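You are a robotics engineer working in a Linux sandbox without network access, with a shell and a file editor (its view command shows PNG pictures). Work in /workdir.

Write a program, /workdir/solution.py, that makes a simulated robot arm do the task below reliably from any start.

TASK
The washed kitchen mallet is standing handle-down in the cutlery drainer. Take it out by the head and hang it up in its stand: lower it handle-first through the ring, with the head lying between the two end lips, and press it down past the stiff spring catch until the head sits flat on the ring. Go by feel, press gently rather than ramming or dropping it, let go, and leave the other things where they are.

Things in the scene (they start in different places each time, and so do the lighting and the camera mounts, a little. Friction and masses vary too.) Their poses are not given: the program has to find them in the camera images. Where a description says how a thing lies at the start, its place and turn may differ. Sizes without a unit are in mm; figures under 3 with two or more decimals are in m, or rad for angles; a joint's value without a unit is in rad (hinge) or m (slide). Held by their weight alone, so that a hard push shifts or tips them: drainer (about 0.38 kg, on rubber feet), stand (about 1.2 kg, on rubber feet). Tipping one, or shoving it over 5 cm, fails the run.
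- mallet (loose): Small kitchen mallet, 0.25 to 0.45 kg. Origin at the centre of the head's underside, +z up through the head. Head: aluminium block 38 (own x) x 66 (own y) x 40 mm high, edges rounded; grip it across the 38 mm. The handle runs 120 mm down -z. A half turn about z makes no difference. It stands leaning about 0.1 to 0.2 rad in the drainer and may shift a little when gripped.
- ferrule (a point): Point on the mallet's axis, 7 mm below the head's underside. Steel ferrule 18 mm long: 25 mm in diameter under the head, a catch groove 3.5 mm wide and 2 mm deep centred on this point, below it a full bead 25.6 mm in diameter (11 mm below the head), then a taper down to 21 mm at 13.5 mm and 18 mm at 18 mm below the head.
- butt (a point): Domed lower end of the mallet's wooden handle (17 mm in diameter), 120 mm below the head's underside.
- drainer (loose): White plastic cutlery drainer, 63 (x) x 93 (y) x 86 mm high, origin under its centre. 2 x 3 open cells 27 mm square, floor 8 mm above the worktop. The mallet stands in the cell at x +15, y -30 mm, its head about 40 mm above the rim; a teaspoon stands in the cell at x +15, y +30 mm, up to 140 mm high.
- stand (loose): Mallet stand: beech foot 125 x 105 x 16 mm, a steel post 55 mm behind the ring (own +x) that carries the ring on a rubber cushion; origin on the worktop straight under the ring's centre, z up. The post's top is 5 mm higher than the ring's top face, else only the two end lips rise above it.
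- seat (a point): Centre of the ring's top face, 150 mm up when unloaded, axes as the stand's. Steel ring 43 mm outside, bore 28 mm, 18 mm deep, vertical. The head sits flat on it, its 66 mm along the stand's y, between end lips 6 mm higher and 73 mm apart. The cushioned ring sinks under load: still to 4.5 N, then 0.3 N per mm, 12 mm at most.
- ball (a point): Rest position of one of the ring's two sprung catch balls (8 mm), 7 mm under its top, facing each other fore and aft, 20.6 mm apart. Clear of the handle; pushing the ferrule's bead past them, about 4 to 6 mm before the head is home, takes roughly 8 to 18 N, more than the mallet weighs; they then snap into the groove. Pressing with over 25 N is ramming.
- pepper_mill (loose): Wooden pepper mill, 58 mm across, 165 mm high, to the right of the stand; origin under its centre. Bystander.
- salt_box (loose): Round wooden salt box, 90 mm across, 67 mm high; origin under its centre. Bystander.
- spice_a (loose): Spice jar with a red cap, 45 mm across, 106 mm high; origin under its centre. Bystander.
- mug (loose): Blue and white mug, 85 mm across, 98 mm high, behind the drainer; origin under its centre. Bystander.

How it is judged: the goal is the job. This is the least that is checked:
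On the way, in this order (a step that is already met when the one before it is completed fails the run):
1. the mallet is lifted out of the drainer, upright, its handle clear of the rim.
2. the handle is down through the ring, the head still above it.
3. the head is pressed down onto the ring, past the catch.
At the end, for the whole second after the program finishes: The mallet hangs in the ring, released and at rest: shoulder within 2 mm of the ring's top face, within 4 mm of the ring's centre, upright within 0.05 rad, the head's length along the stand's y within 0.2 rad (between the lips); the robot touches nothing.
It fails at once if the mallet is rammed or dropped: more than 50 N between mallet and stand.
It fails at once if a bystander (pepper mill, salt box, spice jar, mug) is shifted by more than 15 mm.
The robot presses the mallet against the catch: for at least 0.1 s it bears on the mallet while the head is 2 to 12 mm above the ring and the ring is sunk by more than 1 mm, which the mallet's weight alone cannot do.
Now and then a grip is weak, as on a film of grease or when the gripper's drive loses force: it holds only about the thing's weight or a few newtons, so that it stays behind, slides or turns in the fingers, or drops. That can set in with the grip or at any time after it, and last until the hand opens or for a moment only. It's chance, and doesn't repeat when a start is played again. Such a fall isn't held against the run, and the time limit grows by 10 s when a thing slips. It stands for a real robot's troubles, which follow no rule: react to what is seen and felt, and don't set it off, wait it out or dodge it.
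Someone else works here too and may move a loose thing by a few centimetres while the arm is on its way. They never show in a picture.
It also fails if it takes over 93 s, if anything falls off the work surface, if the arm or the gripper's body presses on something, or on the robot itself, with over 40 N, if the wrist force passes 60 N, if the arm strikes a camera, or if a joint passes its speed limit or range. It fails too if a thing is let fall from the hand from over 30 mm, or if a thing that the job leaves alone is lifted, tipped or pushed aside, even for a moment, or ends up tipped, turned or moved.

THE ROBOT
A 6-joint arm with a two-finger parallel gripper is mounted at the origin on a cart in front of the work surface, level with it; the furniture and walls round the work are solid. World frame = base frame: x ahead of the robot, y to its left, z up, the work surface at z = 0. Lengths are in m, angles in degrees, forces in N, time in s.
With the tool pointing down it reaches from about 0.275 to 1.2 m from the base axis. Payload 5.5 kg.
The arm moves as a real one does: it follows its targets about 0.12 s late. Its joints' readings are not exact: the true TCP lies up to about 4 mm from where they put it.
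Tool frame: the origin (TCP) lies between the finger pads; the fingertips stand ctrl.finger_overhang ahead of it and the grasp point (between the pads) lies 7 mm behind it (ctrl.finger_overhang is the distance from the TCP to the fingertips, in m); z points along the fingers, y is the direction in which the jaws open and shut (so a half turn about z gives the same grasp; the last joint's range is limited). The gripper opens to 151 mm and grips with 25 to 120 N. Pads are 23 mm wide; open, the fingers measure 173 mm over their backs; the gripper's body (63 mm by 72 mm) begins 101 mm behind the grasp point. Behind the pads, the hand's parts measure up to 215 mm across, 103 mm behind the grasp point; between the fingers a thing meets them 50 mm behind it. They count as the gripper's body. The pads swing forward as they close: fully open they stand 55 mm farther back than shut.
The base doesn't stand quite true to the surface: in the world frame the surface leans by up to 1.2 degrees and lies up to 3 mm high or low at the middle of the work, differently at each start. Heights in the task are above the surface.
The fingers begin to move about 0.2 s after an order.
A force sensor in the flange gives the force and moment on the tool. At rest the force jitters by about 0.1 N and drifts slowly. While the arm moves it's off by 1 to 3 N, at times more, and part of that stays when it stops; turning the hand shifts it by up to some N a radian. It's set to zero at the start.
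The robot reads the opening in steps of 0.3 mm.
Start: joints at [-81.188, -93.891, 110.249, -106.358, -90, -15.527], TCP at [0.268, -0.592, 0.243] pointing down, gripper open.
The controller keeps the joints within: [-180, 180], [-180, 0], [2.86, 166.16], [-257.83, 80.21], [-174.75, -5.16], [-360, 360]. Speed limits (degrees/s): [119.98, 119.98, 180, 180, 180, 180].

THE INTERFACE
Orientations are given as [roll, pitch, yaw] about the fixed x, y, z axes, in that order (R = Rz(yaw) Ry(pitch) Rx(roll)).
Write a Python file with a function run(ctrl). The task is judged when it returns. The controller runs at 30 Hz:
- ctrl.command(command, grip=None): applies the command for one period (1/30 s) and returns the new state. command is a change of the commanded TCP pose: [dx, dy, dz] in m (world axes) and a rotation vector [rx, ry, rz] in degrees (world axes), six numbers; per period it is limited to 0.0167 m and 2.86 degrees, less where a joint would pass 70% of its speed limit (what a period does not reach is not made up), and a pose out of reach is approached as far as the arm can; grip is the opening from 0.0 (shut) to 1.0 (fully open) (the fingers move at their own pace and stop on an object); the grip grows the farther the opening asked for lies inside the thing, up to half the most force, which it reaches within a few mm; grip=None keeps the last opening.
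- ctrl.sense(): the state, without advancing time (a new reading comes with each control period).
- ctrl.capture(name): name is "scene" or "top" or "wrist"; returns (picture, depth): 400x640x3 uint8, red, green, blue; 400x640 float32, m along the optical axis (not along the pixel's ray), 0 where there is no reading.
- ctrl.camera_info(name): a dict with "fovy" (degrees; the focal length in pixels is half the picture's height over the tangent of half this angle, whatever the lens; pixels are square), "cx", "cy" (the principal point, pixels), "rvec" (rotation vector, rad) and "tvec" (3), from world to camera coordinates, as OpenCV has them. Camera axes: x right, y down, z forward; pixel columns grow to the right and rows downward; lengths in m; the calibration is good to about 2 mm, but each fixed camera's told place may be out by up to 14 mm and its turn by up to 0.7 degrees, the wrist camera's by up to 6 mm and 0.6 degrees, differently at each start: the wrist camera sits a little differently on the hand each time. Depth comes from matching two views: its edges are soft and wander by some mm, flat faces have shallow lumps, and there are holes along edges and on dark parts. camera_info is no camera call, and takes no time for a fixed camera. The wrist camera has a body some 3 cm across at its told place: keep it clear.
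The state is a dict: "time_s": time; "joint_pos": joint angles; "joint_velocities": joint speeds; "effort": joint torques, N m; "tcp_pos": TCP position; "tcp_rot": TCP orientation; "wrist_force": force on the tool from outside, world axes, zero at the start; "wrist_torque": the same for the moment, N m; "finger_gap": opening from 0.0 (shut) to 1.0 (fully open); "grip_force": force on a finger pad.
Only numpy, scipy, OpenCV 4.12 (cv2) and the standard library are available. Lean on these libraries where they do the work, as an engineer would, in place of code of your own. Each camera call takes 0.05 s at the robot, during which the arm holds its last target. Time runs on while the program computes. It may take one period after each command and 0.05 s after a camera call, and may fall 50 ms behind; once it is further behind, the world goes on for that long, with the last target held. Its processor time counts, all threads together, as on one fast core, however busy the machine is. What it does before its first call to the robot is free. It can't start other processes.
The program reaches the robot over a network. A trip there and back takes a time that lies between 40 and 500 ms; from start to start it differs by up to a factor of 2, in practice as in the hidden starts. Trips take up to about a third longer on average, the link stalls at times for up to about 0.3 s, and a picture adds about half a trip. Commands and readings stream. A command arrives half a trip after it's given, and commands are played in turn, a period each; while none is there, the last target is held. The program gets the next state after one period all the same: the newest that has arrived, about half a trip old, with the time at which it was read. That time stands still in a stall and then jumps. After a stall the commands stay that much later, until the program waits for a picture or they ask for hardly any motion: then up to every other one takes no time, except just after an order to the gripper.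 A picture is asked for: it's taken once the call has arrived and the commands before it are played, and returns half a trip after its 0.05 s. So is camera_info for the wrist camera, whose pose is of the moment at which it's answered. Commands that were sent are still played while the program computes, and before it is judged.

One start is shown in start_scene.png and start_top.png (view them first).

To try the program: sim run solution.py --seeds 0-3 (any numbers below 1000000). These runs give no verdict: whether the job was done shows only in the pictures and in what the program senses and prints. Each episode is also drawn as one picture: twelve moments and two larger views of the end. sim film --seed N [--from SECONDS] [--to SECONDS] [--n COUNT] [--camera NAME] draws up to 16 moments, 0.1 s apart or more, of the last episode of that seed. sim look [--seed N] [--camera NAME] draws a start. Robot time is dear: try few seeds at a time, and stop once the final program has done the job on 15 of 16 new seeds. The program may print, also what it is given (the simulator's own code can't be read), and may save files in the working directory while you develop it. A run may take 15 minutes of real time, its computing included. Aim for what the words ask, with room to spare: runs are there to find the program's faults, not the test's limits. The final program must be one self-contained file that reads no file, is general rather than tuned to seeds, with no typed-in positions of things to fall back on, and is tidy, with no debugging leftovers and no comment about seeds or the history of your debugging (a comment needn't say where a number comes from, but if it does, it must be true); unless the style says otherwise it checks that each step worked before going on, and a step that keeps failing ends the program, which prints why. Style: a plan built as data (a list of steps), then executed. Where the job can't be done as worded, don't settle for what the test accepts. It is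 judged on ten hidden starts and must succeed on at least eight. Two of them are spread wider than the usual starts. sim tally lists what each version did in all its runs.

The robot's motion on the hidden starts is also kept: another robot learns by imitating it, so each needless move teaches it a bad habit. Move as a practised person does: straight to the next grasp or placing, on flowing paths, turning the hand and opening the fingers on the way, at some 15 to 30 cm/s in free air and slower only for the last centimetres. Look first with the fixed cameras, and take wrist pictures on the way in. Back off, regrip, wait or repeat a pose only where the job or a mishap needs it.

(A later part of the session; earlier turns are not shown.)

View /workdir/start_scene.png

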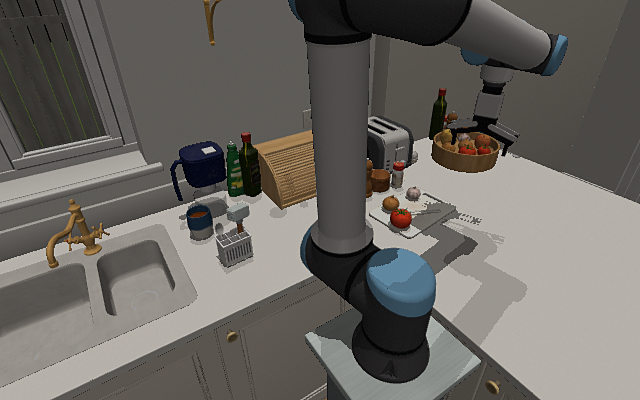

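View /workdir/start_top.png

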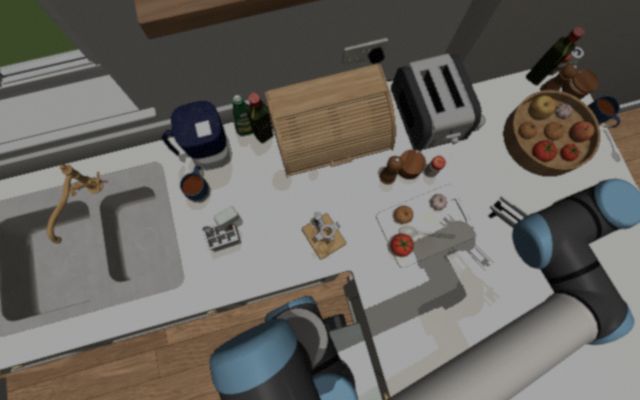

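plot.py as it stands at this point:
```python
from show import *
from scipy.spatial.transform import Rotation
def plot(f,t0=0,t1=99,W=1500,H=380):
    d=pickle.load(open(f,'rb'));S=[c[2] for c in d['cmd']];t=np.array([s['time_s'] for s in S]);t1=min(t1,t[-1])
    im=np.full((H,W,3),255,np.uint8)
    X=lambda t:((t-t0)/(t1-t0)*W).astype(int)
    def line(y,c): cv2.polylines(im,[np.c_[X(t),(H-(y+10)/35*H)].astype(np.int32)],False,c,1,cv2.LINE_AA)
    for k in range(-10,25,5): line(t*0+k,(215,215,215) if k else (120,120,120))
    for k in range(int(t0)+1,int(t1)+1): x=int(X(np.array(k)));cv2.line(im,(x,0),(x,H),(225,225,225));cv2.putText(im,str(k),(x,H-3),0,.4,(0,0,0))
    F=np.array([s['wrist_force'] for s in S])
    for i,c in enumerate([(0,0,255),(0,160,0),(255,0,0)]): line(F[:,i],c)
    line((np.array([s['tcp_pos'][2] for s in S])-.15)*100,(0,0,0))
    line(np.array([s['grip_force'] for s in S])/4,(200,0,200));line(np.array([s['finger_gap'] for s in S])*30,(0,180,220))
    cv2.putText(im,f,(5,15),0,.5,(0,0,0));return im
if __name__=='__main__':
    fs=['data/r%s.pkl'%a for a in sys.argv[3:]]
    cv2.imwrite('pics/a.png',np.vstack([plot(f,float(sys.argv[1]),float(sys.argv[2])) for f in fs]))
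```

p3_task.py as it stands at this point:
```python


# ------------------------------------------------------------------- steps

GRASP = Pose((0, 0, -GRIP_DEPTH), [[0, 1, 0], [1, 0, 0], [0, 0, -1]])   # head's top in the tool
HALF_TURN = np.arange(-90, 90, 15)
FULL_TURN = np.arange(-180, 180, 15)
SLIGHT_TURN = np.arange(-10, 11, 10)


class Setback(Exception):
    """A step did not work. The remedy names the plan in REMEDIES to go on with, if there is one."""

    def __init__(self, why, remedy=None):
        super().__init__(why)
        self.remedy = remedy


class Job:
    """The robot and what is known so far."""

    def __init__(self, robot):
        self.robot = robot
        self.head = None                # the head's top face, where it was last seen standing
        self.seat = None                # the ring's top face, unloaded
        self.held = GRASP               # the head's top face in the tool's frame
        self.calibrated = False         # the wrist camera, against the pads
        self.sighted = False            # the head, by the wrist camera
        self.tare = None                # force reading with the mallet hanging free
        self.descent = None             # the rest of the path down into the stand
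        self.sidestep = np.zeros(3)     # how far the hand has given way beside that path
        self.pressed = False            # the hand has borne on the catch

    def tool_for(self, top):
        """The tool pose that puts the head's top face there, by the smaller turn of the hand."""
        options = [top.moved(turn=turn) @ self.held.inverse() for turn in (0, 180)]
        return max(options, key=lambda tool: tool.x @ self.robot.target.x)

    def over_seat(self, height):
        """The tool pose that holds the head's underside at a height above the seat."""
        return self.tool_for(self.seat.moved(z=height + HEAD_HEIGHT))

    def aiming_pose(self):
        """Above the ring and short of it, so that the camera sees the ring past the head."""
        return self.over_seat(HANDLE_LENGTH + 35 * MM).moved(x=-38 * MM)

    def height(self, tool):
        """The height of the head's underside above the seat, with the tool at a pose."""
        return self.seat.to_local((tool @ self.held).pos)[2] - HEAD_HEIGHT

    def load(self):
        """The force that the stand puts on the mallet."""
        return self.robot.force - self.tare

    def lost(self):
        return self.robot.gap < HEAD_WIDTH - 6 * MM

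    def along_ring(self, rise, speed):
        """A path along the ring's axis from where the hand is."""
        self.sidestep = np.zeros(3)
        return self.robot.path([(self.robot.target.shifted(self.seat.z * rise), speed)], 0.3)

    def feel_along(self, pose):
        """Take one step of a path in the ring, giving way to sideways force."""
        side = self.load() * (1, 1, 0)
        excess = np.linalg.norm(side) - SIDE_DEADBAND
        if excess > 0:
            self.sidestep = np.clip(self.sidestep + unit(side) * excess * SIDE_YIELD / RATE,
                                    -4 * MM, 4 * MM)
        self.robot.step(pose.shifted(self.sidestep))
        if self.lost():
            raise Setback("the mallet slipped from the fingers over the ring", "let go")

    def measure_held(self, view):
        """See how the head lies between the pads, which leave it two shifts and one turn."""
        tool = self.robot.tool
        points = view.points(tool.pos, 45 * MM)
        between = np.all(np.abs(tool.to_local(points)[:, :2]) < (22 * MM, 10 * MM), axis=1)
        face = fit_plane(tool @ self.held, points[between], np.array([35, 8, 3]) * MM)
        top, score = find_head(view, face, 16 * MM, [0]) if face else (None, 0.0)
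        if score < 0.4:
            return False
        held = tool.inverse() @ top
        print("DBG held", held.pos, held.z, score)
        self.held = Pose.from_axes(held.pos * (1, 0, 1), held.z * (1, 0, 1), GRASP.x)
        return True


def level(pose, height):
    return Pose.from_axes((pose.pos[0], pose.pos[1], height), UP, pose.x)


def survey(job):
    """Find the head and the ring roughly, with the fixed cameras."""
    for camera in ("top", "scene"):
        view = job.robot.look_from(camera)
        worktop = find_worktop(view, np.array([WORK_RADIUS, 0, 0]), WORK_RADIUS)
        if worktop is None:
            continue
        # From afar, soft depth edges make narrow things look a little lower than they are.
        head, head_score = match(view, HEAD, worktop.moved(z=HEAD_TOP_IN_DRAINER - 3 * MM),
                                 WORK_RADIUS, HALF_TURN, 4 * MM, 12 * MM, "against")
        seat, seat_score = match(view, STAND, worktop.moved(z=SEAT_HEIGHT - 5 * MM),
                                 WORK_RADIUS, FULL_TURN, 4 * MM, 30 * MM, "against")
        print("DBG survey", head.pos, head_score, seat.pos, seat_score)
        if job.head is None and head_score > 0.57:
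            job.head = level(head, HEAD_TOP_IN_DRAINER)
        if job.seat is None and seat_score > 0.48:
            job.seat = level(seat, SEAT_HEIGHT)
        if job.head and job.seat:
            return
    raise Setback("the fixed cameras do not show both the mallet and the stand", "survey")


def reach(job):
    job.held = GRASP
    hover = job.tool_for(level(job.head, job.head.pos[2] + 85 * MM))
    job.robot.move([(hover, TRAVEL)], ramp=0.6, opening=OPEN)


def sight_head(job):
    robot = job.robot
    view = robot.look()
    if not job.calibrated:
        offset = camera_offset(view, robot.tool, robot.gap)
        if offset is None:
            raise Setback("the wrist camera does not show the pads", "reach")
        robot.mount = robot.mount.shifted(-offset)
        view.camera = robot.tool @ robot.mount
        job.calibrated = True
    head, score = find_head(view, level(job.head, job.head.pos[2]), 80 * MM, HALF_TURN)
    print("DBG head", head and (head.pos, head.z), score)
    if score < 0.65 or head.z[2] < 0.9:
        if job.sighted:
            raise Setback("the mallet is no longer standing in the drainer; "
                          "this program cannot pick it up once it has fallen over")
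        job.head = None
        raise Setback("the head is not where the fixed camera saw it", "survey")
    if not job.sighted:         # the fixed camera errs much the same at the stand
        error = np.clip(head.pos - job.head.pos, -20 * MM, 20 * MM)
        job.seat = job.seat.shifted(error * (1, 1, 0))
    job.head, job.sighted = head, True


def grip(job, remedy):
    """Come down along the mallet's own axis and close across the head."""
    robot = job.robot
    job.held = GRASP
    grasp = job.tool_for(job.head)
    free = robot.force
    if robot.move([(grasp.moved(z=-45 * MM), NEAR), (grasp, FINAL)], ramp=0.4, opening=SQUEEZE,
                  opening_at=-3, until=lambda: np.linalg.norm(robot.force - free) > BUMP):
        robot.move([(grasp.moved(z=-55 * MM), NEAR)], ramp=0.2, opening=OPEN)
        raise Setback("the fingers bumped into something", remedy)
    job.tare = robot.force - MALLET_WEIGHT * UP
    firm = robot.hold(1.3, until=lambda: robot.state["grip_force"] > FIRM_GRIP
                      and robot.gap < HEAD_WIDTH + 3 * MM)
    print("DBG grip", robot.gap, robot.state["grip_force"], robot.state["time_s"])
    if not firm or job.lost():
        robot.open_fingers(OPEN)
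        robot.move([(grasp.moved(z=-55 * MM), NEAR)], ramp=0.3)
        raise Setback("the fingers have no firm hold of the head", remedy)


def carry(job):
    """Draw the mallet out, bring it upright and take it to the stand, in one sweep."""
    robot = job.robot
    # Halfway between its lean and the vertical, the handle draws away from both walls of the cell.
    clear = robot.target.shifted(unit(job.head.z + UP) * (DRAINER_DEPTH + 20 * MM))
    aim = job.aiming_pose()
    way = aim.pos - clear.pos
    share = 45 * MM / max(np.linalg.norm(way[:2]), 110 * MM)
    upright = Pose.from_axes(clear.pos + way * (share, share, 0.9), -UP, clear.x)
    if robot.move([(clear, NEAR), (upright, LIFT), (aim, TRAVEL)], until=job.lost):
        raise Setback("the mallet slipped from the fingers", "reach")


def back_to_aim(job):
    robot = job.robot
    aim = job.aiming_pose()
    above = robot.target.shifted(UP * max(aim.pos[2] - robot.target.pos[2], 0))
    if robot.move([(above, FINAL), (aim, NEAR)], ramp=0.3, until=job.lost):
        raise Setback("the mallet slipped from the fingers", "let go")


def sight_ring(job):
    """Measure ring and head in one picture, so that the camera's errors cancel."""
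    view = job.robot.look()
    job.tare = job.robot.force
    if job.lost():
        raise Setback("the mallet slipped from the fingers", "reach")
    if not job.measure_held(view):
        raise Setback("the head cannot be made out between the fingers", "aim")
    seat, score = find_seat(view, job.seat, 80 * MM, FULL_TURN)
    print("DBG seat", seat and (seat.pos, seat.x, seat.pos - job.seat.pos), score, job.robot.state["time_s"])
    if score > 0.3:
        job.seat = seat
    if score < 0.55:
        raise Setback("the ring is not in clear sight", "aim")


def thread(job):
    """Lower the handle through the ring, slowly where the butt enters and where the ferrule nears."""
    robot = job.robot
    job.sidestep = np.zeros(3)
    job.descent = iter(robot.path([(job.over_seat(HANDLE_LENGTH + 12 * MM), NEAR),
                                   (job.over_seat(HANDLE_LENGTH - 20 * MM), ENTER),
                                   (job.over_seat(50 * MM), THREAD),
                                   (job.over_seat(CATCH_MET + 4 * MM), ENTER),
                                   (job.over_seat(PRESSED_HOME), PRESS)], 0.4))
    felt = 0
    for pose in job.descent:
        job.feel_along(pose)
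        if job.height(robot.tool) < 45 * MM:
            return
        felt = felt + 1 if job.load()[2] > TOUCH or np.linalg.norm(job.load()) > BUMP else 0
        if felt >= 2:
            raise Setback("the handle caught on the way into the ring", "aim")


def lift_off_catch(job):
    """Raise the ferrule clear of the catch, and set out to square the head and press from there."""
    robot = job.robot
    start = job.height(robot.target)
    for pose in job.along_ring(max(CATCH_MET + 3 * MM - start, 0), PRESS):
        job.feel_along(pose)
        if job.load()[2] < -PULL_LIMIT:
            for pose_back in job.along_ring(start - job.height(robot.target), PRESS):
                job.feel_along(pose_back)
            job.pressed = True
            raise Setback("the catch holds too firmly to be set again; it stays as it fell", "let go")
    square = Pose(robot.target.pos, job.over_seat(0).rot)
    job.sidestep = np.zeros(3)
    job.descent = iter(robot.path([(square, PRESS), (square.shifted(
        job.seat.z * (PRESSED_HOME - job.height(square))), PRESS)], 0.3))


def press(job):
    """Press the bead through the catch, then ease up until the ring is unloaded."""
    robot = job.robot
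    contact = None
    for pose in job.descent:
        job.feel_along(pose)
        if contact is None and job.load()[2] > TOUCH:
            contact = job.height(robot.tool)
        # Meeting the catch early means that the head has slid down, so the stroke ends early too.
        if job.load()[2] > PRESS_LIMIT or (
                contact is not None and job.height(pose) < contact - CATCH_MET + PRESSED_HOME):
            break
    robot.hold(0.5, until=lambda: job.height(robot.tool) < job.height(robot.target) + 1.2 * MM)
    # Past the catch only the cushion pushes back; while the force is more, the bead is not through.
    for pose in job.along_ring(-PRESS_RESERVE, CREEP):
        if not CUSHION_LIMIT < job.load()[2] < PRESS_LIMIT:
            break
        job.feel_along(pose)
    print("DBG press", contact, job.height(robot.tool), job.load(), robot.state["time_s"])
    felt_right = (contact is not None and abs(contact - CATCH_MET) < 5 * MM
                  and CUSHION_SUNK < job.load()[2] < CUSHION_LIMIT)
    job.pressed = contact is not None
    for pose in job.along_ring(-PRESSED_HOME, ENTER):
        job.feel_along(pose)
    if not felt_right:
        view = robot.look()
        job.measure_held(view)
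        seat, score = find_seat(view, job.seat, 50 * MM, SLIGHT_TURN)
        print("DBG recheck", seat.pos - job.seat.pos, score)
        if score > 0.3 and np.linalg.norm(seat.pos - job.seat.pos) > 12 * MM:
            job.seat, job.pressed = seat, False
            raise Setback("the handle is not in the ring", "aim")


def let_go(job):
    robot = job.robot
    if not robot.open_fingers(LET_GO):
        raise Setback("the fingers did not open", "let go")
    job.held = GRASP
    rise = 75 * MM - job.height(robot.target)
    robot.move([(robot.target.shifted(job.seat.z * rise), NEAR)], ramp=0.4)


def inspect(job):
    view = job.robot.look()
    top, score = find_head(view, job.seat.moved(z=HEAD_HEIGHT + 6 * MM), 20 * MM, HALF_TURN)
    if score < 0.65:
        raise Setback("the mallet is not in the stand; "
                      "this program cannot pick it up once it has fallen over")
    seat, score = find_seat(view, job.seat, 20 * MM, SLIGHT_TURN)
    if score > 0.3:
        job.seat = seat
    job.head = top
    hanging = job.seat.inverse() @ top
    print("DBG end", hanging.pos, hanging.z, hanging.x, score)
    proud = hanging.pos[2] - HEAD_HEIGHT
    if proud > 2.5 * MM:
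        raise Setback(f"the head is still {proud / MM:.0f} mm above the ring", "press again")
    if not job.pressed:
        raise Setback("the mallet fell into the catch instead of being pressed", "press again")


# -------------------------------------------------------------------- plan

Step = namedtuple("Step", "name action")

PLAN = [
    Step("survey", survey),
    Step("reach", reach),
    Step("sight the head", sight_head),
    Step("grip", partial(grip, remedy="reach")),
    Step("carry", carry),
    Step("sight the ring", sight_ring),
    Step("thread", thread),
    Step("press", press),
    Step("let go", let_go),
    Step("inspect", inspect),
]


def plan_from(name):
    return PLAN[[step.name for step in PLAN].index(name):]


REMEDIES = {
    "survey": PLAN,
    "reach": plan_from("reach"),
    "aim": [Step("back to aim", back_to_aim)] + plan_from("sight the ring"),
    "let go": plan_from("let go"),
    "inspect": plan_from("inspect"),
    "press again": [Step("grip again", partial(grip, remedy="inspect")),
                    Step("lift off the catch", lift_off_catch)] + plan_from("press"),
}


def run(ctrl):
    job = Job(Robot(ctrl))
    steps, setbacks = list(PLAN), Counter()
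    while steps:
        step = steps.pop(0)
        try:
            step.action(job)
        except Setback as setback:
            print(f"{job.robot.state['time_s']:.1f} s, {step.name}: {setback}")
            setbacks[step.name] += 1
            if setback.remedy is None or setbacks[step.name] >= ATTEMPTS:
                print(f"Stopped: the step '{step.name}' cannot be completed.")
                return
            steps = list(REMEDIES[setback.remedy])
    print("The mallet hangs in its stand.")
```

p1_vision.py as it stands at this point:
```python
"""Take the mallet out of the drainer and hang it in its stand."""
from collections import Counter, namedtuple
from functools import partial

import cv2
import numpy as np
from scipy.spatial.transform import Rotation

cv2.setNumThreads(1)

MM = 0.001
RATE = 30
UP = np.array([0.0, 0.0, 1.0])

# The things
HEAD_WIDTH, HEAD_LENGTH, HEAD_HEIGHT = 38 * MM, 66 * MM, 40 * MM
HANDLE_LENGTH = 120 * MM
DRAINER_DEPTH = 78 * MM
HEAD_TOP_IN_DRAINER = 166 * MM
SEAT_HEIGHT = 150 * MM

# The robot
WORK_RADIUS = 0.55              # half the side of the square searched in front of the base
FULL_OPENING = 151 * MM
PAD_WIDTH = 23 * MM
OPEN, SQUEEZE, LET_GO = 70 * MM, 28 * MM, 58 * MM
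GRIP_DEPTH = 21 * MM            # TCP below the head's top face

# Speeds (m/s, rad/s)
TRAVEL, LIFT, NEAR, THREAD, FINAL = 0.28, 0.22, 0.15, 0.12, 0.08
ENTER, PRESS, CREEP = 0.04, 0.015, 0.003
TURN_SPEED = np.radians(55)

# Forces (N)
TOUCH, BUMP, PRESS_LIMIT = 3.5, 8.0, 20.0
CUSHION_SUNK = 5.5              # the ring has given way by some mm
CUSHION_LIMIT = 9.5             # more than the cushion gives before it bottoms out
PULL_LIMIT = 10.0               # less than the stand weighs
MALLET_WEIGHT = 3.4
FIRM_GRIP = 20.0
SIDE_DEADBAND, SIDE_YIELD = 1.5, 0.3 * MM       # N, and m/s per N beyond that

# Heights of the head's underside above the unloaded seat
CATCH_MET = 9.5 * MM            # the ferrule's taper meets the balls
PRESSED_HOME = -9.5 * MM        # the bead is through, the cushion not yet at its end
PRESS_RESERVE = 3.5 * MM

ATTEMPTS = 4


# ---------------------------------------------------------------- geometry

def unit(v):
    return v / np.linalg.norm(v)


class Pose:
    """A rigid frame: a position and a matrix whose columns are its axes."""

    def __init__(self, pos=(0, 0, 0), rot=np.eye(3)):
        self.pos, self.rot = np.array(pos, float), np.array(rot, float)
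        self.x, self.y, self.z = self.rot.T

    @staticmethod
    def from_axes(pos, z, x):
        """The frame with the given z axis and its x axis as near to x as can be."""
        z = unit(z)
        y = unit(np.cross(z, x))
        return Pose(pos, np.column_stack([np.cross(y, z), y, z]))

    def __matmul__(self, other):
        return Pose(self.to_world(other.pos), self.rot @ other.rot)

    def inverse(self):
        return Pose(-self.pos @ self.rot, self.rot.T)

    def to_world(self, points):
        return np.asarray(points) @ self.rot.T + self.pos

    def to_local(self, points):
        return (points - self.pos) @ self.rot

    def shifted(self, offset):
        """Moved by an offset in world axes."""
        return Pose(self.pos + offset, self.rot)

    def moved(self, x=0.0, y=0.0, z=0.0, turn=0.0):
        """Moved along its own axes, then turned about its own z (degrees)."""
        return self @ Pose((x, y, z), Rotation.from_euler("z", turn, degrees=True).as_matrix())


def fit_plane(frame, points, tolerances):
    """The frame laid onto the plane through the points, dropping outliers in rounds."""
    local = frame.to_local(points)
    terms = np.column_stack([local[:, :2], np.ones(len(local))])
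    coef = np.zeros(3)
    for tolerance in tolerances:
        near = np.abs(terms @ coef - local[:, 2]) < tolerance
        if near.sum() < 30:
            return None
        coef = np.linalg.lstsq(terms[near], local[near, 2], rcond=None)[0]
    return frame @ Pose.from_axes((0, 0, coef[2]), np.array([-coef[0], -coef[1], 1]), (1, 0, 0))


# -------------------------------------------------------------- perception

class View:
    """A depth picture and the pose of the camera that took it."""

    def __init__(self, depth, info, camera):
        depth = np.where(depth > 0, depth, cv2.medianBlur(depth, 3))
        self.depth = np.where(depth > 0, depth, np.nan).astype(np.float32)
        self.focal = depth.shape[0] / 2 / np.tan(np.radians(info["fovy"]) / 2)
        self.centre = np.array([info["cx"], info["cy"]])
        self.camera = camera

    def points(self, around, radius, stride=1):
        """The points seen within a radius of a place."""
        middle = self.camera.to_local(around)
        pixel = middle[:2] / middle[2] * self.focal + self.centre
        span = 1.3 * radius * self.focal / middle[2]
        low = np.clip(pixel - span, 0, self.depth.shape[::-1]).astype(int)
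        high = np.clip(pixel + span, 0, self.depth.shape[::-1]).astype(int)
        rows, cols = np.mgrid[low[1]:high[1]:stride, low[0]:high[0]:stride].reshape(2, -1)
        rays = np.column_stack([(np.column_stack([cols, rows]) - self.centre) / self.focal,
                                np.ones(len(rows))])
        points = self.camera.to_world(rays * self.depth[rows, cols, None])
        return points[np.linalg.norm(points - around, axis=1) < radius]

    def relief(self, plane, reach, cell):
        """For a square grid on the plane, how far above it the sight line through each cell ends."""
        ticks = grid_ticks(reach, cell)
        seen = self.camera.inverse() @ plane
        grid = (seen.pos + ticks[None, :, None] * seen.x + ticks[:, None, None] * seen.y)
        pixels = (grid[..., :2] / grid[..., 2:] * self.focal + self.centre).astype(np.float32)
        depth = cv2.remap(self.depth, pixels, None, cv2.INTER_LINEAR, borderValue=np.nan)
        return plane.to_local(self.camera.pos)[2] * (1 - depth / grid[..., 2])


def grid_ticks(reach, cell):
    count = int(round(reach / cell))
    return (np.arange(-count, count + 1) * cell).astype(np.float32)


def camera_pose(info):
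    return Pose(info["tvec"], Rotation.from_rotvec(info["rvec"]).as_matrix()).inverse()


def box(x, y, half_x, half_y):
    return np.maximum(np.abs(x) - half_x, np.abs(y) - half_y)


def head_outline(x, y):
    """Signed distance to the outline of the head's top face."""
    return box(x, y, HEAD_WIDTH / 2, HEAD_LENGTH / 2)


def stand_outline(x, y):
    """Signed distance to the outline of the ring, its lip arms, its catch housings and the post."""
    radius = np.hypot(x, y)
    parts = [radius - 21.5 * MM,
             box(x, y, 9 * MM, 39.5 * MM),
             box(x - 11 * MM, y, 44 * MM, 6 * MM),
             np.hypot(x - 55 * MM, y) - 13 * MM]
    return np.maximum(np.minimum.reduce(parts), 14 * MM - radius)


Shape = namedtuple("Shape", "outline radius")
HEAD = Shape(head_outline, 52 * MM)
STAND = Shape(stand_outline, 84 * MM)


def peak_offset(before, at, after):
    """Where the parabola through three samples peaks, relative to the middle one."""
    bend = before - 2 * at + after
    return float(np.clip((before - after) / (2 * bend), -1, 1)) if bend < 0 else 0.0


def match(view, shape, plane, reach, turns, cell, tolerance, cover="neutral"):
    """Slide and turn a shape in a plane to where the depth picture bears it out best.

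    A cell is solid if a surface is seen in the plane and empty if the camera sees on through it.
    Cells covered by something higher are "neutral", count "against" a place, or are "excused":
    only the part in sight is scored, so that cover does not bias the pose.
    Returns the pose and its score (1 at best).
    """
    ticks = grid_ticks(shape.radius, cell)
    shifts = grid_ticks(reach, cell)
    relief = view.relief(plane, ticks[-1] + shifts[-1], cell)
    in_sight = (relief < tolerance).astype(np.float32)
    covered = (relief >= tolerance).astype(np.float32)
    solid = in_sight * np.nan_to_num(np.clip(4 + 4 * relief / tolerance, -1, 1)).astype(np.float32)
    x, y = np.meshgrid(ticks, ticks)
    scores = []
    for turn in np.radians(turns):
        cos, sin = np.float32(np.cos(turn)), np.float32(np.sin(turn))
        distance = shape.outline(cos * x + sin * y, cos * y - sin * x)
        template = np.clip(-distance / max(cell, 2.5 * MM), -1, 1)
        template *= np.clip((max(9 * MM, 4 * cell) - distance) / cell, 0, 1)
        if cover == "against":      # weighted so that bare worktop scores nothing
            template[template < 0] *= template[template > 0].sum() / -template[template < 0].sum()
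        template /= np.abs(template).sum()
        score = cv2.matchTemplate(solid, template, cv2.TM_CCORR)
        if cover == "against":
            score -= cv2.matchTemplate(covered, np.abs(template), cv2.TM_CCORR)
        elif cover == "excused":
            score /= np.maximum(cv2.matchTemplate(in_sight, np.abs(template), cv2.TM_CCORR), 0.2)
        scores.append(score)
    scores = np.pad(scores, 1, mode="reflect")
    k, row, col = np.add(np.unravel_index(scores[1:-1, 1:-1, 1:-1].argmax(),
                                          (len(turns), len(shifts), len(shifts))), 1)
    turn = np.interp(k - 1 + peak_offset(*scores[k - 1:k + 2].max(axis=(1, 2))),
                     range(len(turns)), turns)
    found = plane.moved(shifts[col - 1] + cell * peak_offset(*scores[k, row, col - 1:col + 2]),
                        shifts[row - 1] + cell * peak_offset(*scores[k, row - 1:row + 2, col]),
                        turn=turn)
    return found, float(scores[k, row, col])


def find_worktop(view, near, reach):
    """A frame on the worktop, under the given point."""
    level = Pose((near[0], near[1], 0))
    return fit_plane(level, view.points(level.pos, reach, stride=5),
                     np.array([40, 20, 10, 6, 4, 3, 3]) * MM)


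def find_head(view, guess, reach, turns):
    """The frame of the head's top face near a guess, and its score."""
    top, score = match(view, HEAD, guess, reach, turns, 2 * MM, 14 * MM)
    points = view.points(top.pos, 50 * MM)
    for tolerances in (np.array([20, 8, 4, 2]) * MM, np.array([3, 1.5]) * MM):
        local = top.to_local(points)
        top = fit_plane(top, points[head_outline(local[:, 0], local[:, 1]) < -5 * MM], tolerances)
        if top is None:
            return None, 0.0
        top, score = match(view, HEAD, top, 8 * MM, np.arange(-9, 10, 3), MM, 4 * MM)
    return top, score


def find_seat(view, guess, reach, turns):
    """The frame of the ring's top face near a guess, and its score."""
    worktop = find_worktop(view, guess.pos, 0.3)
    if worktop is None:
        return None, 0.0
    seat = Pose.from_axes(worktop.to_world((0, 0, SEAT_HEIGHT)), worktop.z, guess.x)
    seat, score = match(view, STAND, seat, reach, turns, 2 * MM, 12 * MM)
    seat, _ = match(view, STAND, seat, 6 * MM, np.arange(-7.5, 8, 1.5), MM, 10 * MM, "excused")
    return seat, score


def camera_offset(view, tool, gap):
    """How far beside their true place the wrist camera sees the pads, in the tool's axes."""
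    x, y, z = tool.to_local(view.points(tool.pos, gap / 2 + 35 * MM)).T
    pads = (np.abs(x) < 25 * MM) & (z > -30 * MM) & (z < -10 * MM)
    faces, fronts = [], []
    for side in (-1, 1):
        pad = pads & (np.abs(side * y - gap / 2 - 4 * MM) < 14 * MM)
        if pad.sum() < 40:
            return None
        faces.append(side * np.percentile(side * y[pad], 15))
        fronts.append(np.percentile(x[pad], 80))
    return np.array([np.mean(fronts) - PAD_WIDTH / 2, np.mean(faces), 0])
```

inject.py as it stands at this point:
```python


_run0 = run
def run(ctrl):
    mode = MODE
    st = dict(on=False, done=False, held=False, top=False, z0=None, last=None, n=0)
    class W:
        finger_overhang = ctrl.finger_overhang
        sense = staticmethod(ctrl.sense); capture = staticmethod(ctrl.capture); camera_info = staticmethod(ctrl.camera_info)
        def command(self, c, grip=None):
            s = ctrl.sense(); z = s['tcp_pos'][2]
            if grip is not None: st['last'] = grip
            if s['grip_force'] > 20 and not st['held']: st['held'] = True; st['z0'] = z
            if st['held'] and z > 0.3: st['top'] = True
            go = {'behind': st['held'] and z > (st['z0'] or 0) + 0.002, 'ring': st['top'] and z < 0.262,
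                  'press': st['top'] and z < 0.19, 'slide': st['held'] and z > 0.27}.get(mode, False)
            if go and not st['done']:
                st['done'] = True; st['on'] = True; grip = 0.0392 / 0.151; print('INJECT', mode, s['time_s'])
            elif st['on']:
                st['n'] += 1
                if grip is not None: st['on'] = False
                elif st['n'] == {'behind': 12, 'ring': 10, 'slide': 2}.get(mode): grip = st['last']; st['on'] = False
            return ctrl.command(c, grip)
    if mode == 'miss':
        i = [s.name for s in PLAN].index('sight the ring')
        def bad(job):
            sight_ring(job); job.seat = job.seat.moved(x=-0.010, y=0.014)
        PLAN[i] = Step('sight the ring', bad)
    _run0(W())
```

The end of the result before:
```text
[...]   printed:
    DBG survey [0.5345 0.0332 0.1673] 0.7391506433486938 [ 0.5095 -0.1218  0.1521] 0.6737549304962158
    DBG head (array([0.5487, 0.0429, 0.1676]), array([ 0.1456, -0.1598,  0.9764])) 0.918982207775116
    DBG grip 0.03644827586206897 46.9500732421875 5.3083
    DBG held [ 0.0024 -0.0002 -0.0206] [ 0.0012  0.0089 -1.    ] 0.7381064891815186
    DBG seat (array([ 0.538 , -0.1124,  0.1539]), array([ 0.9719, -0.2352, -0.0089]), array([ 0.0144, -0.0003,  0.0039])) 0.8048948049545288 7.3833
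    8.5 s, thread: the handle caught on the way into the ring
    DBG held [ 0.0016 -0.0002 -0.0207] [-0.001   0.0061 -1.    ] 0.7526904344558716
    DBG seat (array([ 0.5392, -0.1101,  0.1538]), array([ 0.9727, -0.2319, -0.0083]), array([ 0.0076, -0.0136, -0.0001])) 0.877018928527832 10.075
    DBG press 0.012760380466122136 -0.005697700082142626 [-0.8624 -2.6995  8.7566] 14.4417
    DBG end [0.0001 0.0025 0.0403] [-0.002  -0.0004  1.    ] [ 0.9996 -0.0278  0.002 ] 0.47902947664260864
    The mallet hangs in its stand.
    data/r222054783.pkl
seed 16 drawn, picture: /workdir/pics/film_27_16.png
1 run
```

```bash
cd /workdir; python3 plot.py 7 99 221856012 221932111 222054783 221770229; sim film --seed 13 --from 13 --to 17 --n 8 --camera wrist
```

View /workdir/pics/a.png

```text
picture: /workdir/pics/part_0_13.png
```

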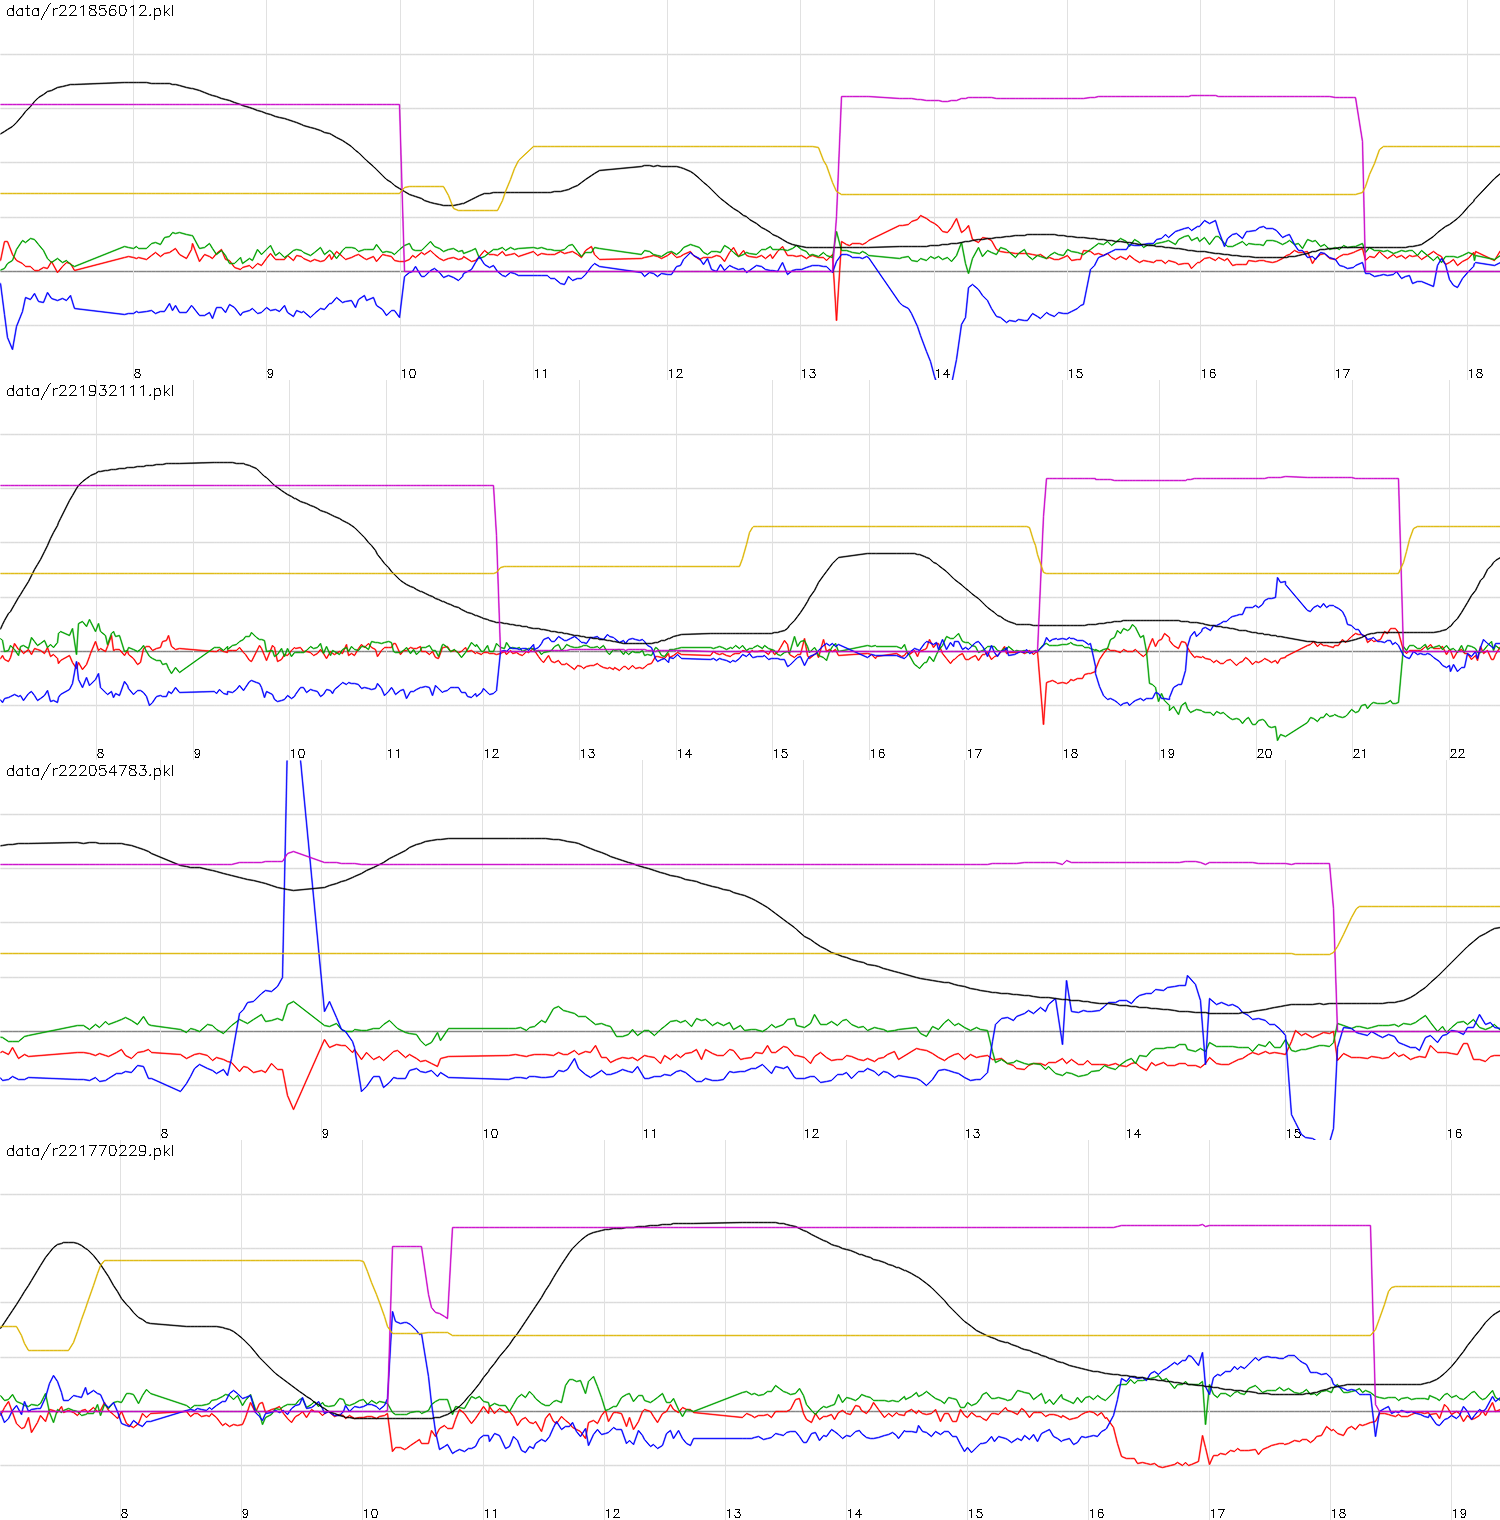

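```bash
cd /workdir; python3 - <<'E'
def rep(s,a,b):
    assert s.count(a)==1,a
    return s.replace(a,b)
s=open('p3_task.py').read()
a=s.index("    head, score = find_head(view, level(job.head");b=s.index("def grip(")
s=s[:a]+'''    head, score = find_head(view, level(job.head, job.head.pos[2]), 80 * MM, HALF_TURN)
    print("DBG head", head and (head.pos, head.z), score)
    if score < 0.35 or head.z[2] < 0.9:
        raise Setback("no mallet is standing in the drainer, and a fallen one cannot be picked up")
    if not job.sighted:         # the fixed camera errs much the same at the stand
        error = np.clip(head.pos - job.head.pos, -20 * MM, 20 * MM)
        job.seat = job.seat.shifted(error * (1, 1, 0))
    job.head, job.sighted = head, True
    if score < 0.7:
        raise Setback("the head is not in clear sight", "reach")
    if np.linalg.norm(job.seat.pos - head.pos) < 0.2:       # near enough to be in this picture
        seat, score = find_seat(view, job.seat, 60 * MM, SLIGHT_TURN)
        print("DBG early seat", seat and seat.pos, score)
        if score > 0.6:
            job.seat = seat


'''+s[b:]
s=rep(s,'''"the mallet is not in the stand; "
                      "this program cannot pick it up once it has fallen over"''','"the mallet is not in the stand, and a fallen one cannot be picked up"')
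s=rep(s,"HANDLE_LENGTH - 20 * MM), ENTER)","HANDLE_LENGTH - 16 * MM), ENTER)")
s=rep(s,"CATCH_MET + 4 * MM), ENTER)","CATCH_MET + 4 * MM), LOWER)")
a=s.index("def lift_off_catch");b=s.index("def let_go")
s=s[:a]+'''def lift_off_catch(job):
    """Square the mallet up just above the catch, ready to be pressed anew."""
    robot = job.robot
    start = robot.target
    job.sidestep = np.zeros(3)
    for pose in robot.path([(job.over_seat(CATCH_MET + 4 * MM), PRESS)], 0.3):
        job.feel_along(pose)
        if job.load()[2] < -PULL_LIMIT:
            robot.move([(start, PRESS)], ramp=0.2)
            raise Setback("the catch holds too firmly to be set again", "leave")
    job.descent = iter(job.along_ring(PRESSED_HOME - job.height(robot.target), PRESS))


def press(job):
    """Press the bead through the catch, then ease up until the ring is all but unloaded."""
    robot = job.robot
    contact, bottom = None, PRESSED_HOME
    for pose in job.descent:
        job.feel_along(pose)
        load = job.load()
        if contact is None and load[2] > TOUCH:
            # An early touch means that the head has slid down in the fingers and the stroke must
            # end as much earlier, but for the 3 mm by which the rim may brush the taper sooner.
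            contact = job.height(robot.tool)
            brushed = 3 * MM if np.linalg.norm(load[:2]) > load[2] / 2 else 0
            bottom += max(contact - CATCH_MET - brushed, 0)
        if load[2] > PRESS_LIMIT or job.height(pose) < bottom:
            break
    robot.hold(0.5, until=lambda: job.height(robot.tool) < job.height(robot.target) + 1.2 * MM)
    # Past the catch only the cushion pushes back; while the force is more, the bead is not through.
    for pose in job.along_ring(-PRESS_RESERVE, CREEP):
        if not CUSHION_LIMIT < job.load()[2] < PRESS_LIMIT:
            break
        job.feel_along(pose)
    print("DBG press", contact, job.height(robot.tool), job.load(), robot.state["time_s"])
    job.pressed = contact is not None
    felt_right = (job.pressed and abs(contact - CATCH_MET) < 5 * MM
                  and CUSHION_SUNK < job.load()[2] < CUSHION_LIMIT)
    for pose in job.along_ring(EASE_UP, LOWER):
        job.feel_along(pose)
    if not felt_right:
        view = robot.look()
        job.measure_held(view)
        seat, score = find_seat(view, job.seat, 50 * MM, SLIGHT_TURN)
        print("DBG recheck", seat.pos - job.seat.pos, score)
        if score > 0.3 and np.linalg.norm(seat.pos - job.seat.pos) > 12 * MM:
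            job.seat, job.pressed = seat, False
            raise Setback("the handle is not in the ring", "aim")


'''+s[b:]
a=s.index("    seat, score = find_seat(view, job.seat, 20 * MM");b=s.index("# ----",a)
s=s[:a]+'''    # With the head on it little of the stand shows, so the earlier sight counts unless it has moved.
    seat, score = find_seat(view, job.seat, 20 * MM, SLIGHT_TURN)
    if score > 0.3 and np.linalg.norm(seat.pos - job.seat.pos) > 5 * MM:
        job.seat = seat
    job.head = top
    hanging = job.seat.inverse() @ top.moved(z=-HEAD_HEIGHT)
    proud, lean = hanging.pos[2], np.hypot(*hanging.z[:2])
    print(f"Head {proud / MM:.1f} mm above the ring, {np.hypot(*hanging.pos[:2]) / MM:.1f} mm off "
          f"centre, leaning {lean:.3f} rad, turned {np.arcsin(abs(hanging.x[1])):.3f} rad.")
    if proud > 2.5 * MM or lean > 0.05:
        raise Setback("the head does not sit flat on the ring", "press again")
    if not job.pressed:
        raise Setback("the mallet fell into the catch instead of being pressed", "press again")


'''+s[b:]
s=rep(s,'''    "inspect": plan''','''    "leave": plan_from("let go")[:1],
    "inspect": plan''')
s=rep(s,'''print("The mallet hangs in its stand.")''','''print("Done.")''')
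open('p3_task.py','w').write(s)
s=open('p1_vision.py').read()
s=rep(s,"ENTER, PRESS, CREEP = 0.04, 0.015, 0.003","LOWER, ENTER, PRESS, CREEP = 0.04, 0.03, 0.015, 0.003")
s=rep(s,"1.5, 0.3 * MM","1.5, 0.5 * MM")
s=rep(s,"PRESS_RESERVE = 3.5 * MM\n","PRESS_RESERVE = 3.5 * MM        # further stroke allowed for a stiff catch\nEASE_UP = 8 * MM                # stroke taken back before letting go\n")
open('p1_vision.py','w').write(s)
s=open('inject.py').read()
s=s.replace("'slide': st","'late': st['top'] and z < 0.285, 'drop': st['top'], 'slide': st").replace("'slide': 2}","'slide': 2, 'late': 2, 'drop': 10}")
s=s.replace("    _run0(W())","""    if mode == 'late':
        def bad(job):
            survey(job); job.head = job.head.shifted([0.045, -0.02, 0])
        PLAN[0] = Step('survey', bad)
    _run0(W())""")
open('inject.py','w').write(s)
E
mk(){ (cat p1_vision.py p2_motion.py p3_task.py; sed "s/MODE/'$1'/" inject.py; cat logwrap.py) > dev_$1.py; }
i=17; for m in late press drop ring; do mk $m; echo "== $m"; sim run dev_$m.py --seeds $i; i=$((i+1)); done
```

```text
== late
seed 17: ran (16.05 s, 0.26 s of it while the program computed)
  peaks (forces smoothed over 0.04 s; joint_speed as a share of its limit): {'wrist_N': 32.33, 'joint_speed': 0.32}
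  printed:
    DBG survey [0.4378 0.0793 0.1663] 0.8468483686447144 [ 0.4854 -0.0515  0.1459] 0.6888151168823242
    DBG head (array([0.456 , 0.0696, 0.1714]), array([ 0.1429, -0.1426,  0.9794])) 0.856037974357605
    DBG early seat [ 0.5008 -0.0577  0.1537] 0.6638451218605042
    DBG grip 0.03609781167108753 60.756964339468595 5.4833
    DBG held [ 0.0027 -0.0003 -0.0206] [ 0.0011  0.0006 -1.    ] 0.7436922788619995
    DBG seat (array([ 0.5022, -0.0594,  0.1541]), array([ 0.9935, -0.1141, -0.006 ]), array([ 0.0014, -0.0018,  0.0004])) 0.8404929637908936 7.6083
    INJECT late 9.1
    DBG press 0.016176088125353164 -0.00398395502277301 [-9.0325  3.2967 34.3296] 12.2167
    DBG held [ 0.0031  0.0003 -0.0123] [ 0.0066 -0.0009 -1.    ] 0.7618514895439148
    DBG recheck [ 0.     -0.0021 -0.0001] 0.40085676312446594
    Head 0.4 mm above the ring, 1.4 mm off centre, leaning 0.005 rad, turned 0.006 rad.
    Done.
    data/r222220985.pkl
seed 17 drawn, picture: /workdir/pics/film_28_17.png
1 run
== press
seed 18: ran (16.61 s, 0.2 s of it while the program computed)
  peaks (forces smoothed over 0.04 s; joint_speed as a share of its limit): {'wrist_N': 5.46, 'joint_speed': 0.28}; upsets: ['stand was moved 35 mm at 10.9 s']
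  printed:
    DBG survey [0.6074 0.1238 0.1597] 0.764459490776062 [ 0.4959 -0.0092  0.1384] 0.7482476234436035
    DBG head (array([0.6094, 0.1172, 0.1721]), array([ 0.1518, -0.077 ,  0.9854])) 0.9097325205802917
    DBG early seat [ 0.4938 -0.0126  0.1548] 0.7882913947105408
    DBG grip 0.035747347480106106 61.87615513801575 5.9083
    DBG held [ 0.0025  0.     -0.0205] [-0.0005  0.0046 -1.    ] 0.733744740486145
    DBG seat (array([ 0.4917, -0.0161,  0.1549]), array([ 0.9012, -0.4333,  0.0088]), array([-0.0022, -0.0034,  0.    ])) 0.8652929067611694 8.5417
    INJECT press 11.6083
    DBG press 0.007846773590343692 -0.008807943217233424 [-2.0705  0.2836  5.6865] 13.175
    15.3 s, inspect: the mallet is not in the stand, and a fallen one cannot be picked up
    Stopped: the step 'inspect' cannot be completed.
    data/r222270815.pkl
seed 18 drawn, picture: /workdir/pics/film_29_18.png
1 run
== drop
seed 19: ran (12.09 s, 0.08 s of it while the program computed)
  peaks (forces smoothed over 0.04 s; joint_speed as a share of its limit): {'wrist_N': 5.36, 'joint_speed': 0.32}
  printed:
    DBG survey [0.5129 0.2047 0.1578] 0.8402876257896423 [ 0.4382 -0.1458  0.1338] 0.7527482509613037
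    DBG head (array([0.5065, 0.1874, 0.1658]), array([ 0.1544, -0.1348,  0.9788])) 0.9224070906639099
    DBG grip 0.03609781167108753 60.878073771808445 6.35
    INJECT drop 7.8417
    8.6 s, carry: the mallet slipped from the fingers
    DBG head None 0.0
    10.7 s, sight the head: no mallet is standing in the drainer, and a fallen one cannot be picked up
    Stopped: the step 'sight the head' cannot be completed.
    data/r222313893.pkl
seed 19 drawn, picture: /workdir/pics/film_30_19.png
1 run
== ring
seed 20: ran (20.26 s, 0.12 s of it while the program computed)
  peaks (forces smoothed over 0.04 s; joint_speed as a share of its limit): {'wrist_N': 11.32, 'joint_speed': 0.3}; upsets: ['stand was moved 26 mm at 2.0 s']
  printed:
    DBG survey [0.5531 0.1285 0.1637] 0.8940732479095459 [ 0.4863 -0.1883  0.1521] 0.7411462664604187
    DBG head (array([0.5614, 0.1418, 0.165 ]), array([ 0.1378, -0.0609,  0.9886])) 0.9165502786636353
    DBG grip 0.03714920424403183 21.667107045650482 5.7667
    DBG held [ 0.0018 -0.0002 -0.0203] [ 0.0009 -0.0011 -1.    ] 0.7418546676635742
    DBG seat (array([ 0.4703, -0.1571,  0.1524]), array([0.9676, 0.2525, 0.0096]), array([-0.0243,  0.0179,  0.0024])) 0.7125371694564819 8.4917
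    INJECT ring 10.2
    10.6 s, thread: the handle caught on the way into the ring
    10.9 s, back to aim: the mallet slipped from the fingers
    Head -0.2 mm above the ring, 1.4 mm off centre, leaning 0.009 rad, turned 0.018 rad.
    12.2 s, inspect: the mallet fell into the catch instead of being pressed
    DBG grip 0.03644827586206897 45.88732838630676 13.725
    DBG press 0.008102131616112992 -0.00867698394586474 [-1.6978  0.0208  7.1171] 16.7917
    Head -0.3 mm above the ring, 0.7 mm off centre, leaning 0.004 rad, turned 0.003 rad.
    Done.
    data/r222398707.pkl
seed 20 drawn, picture: /workdir/pics/film_31_20.png
1 run
```

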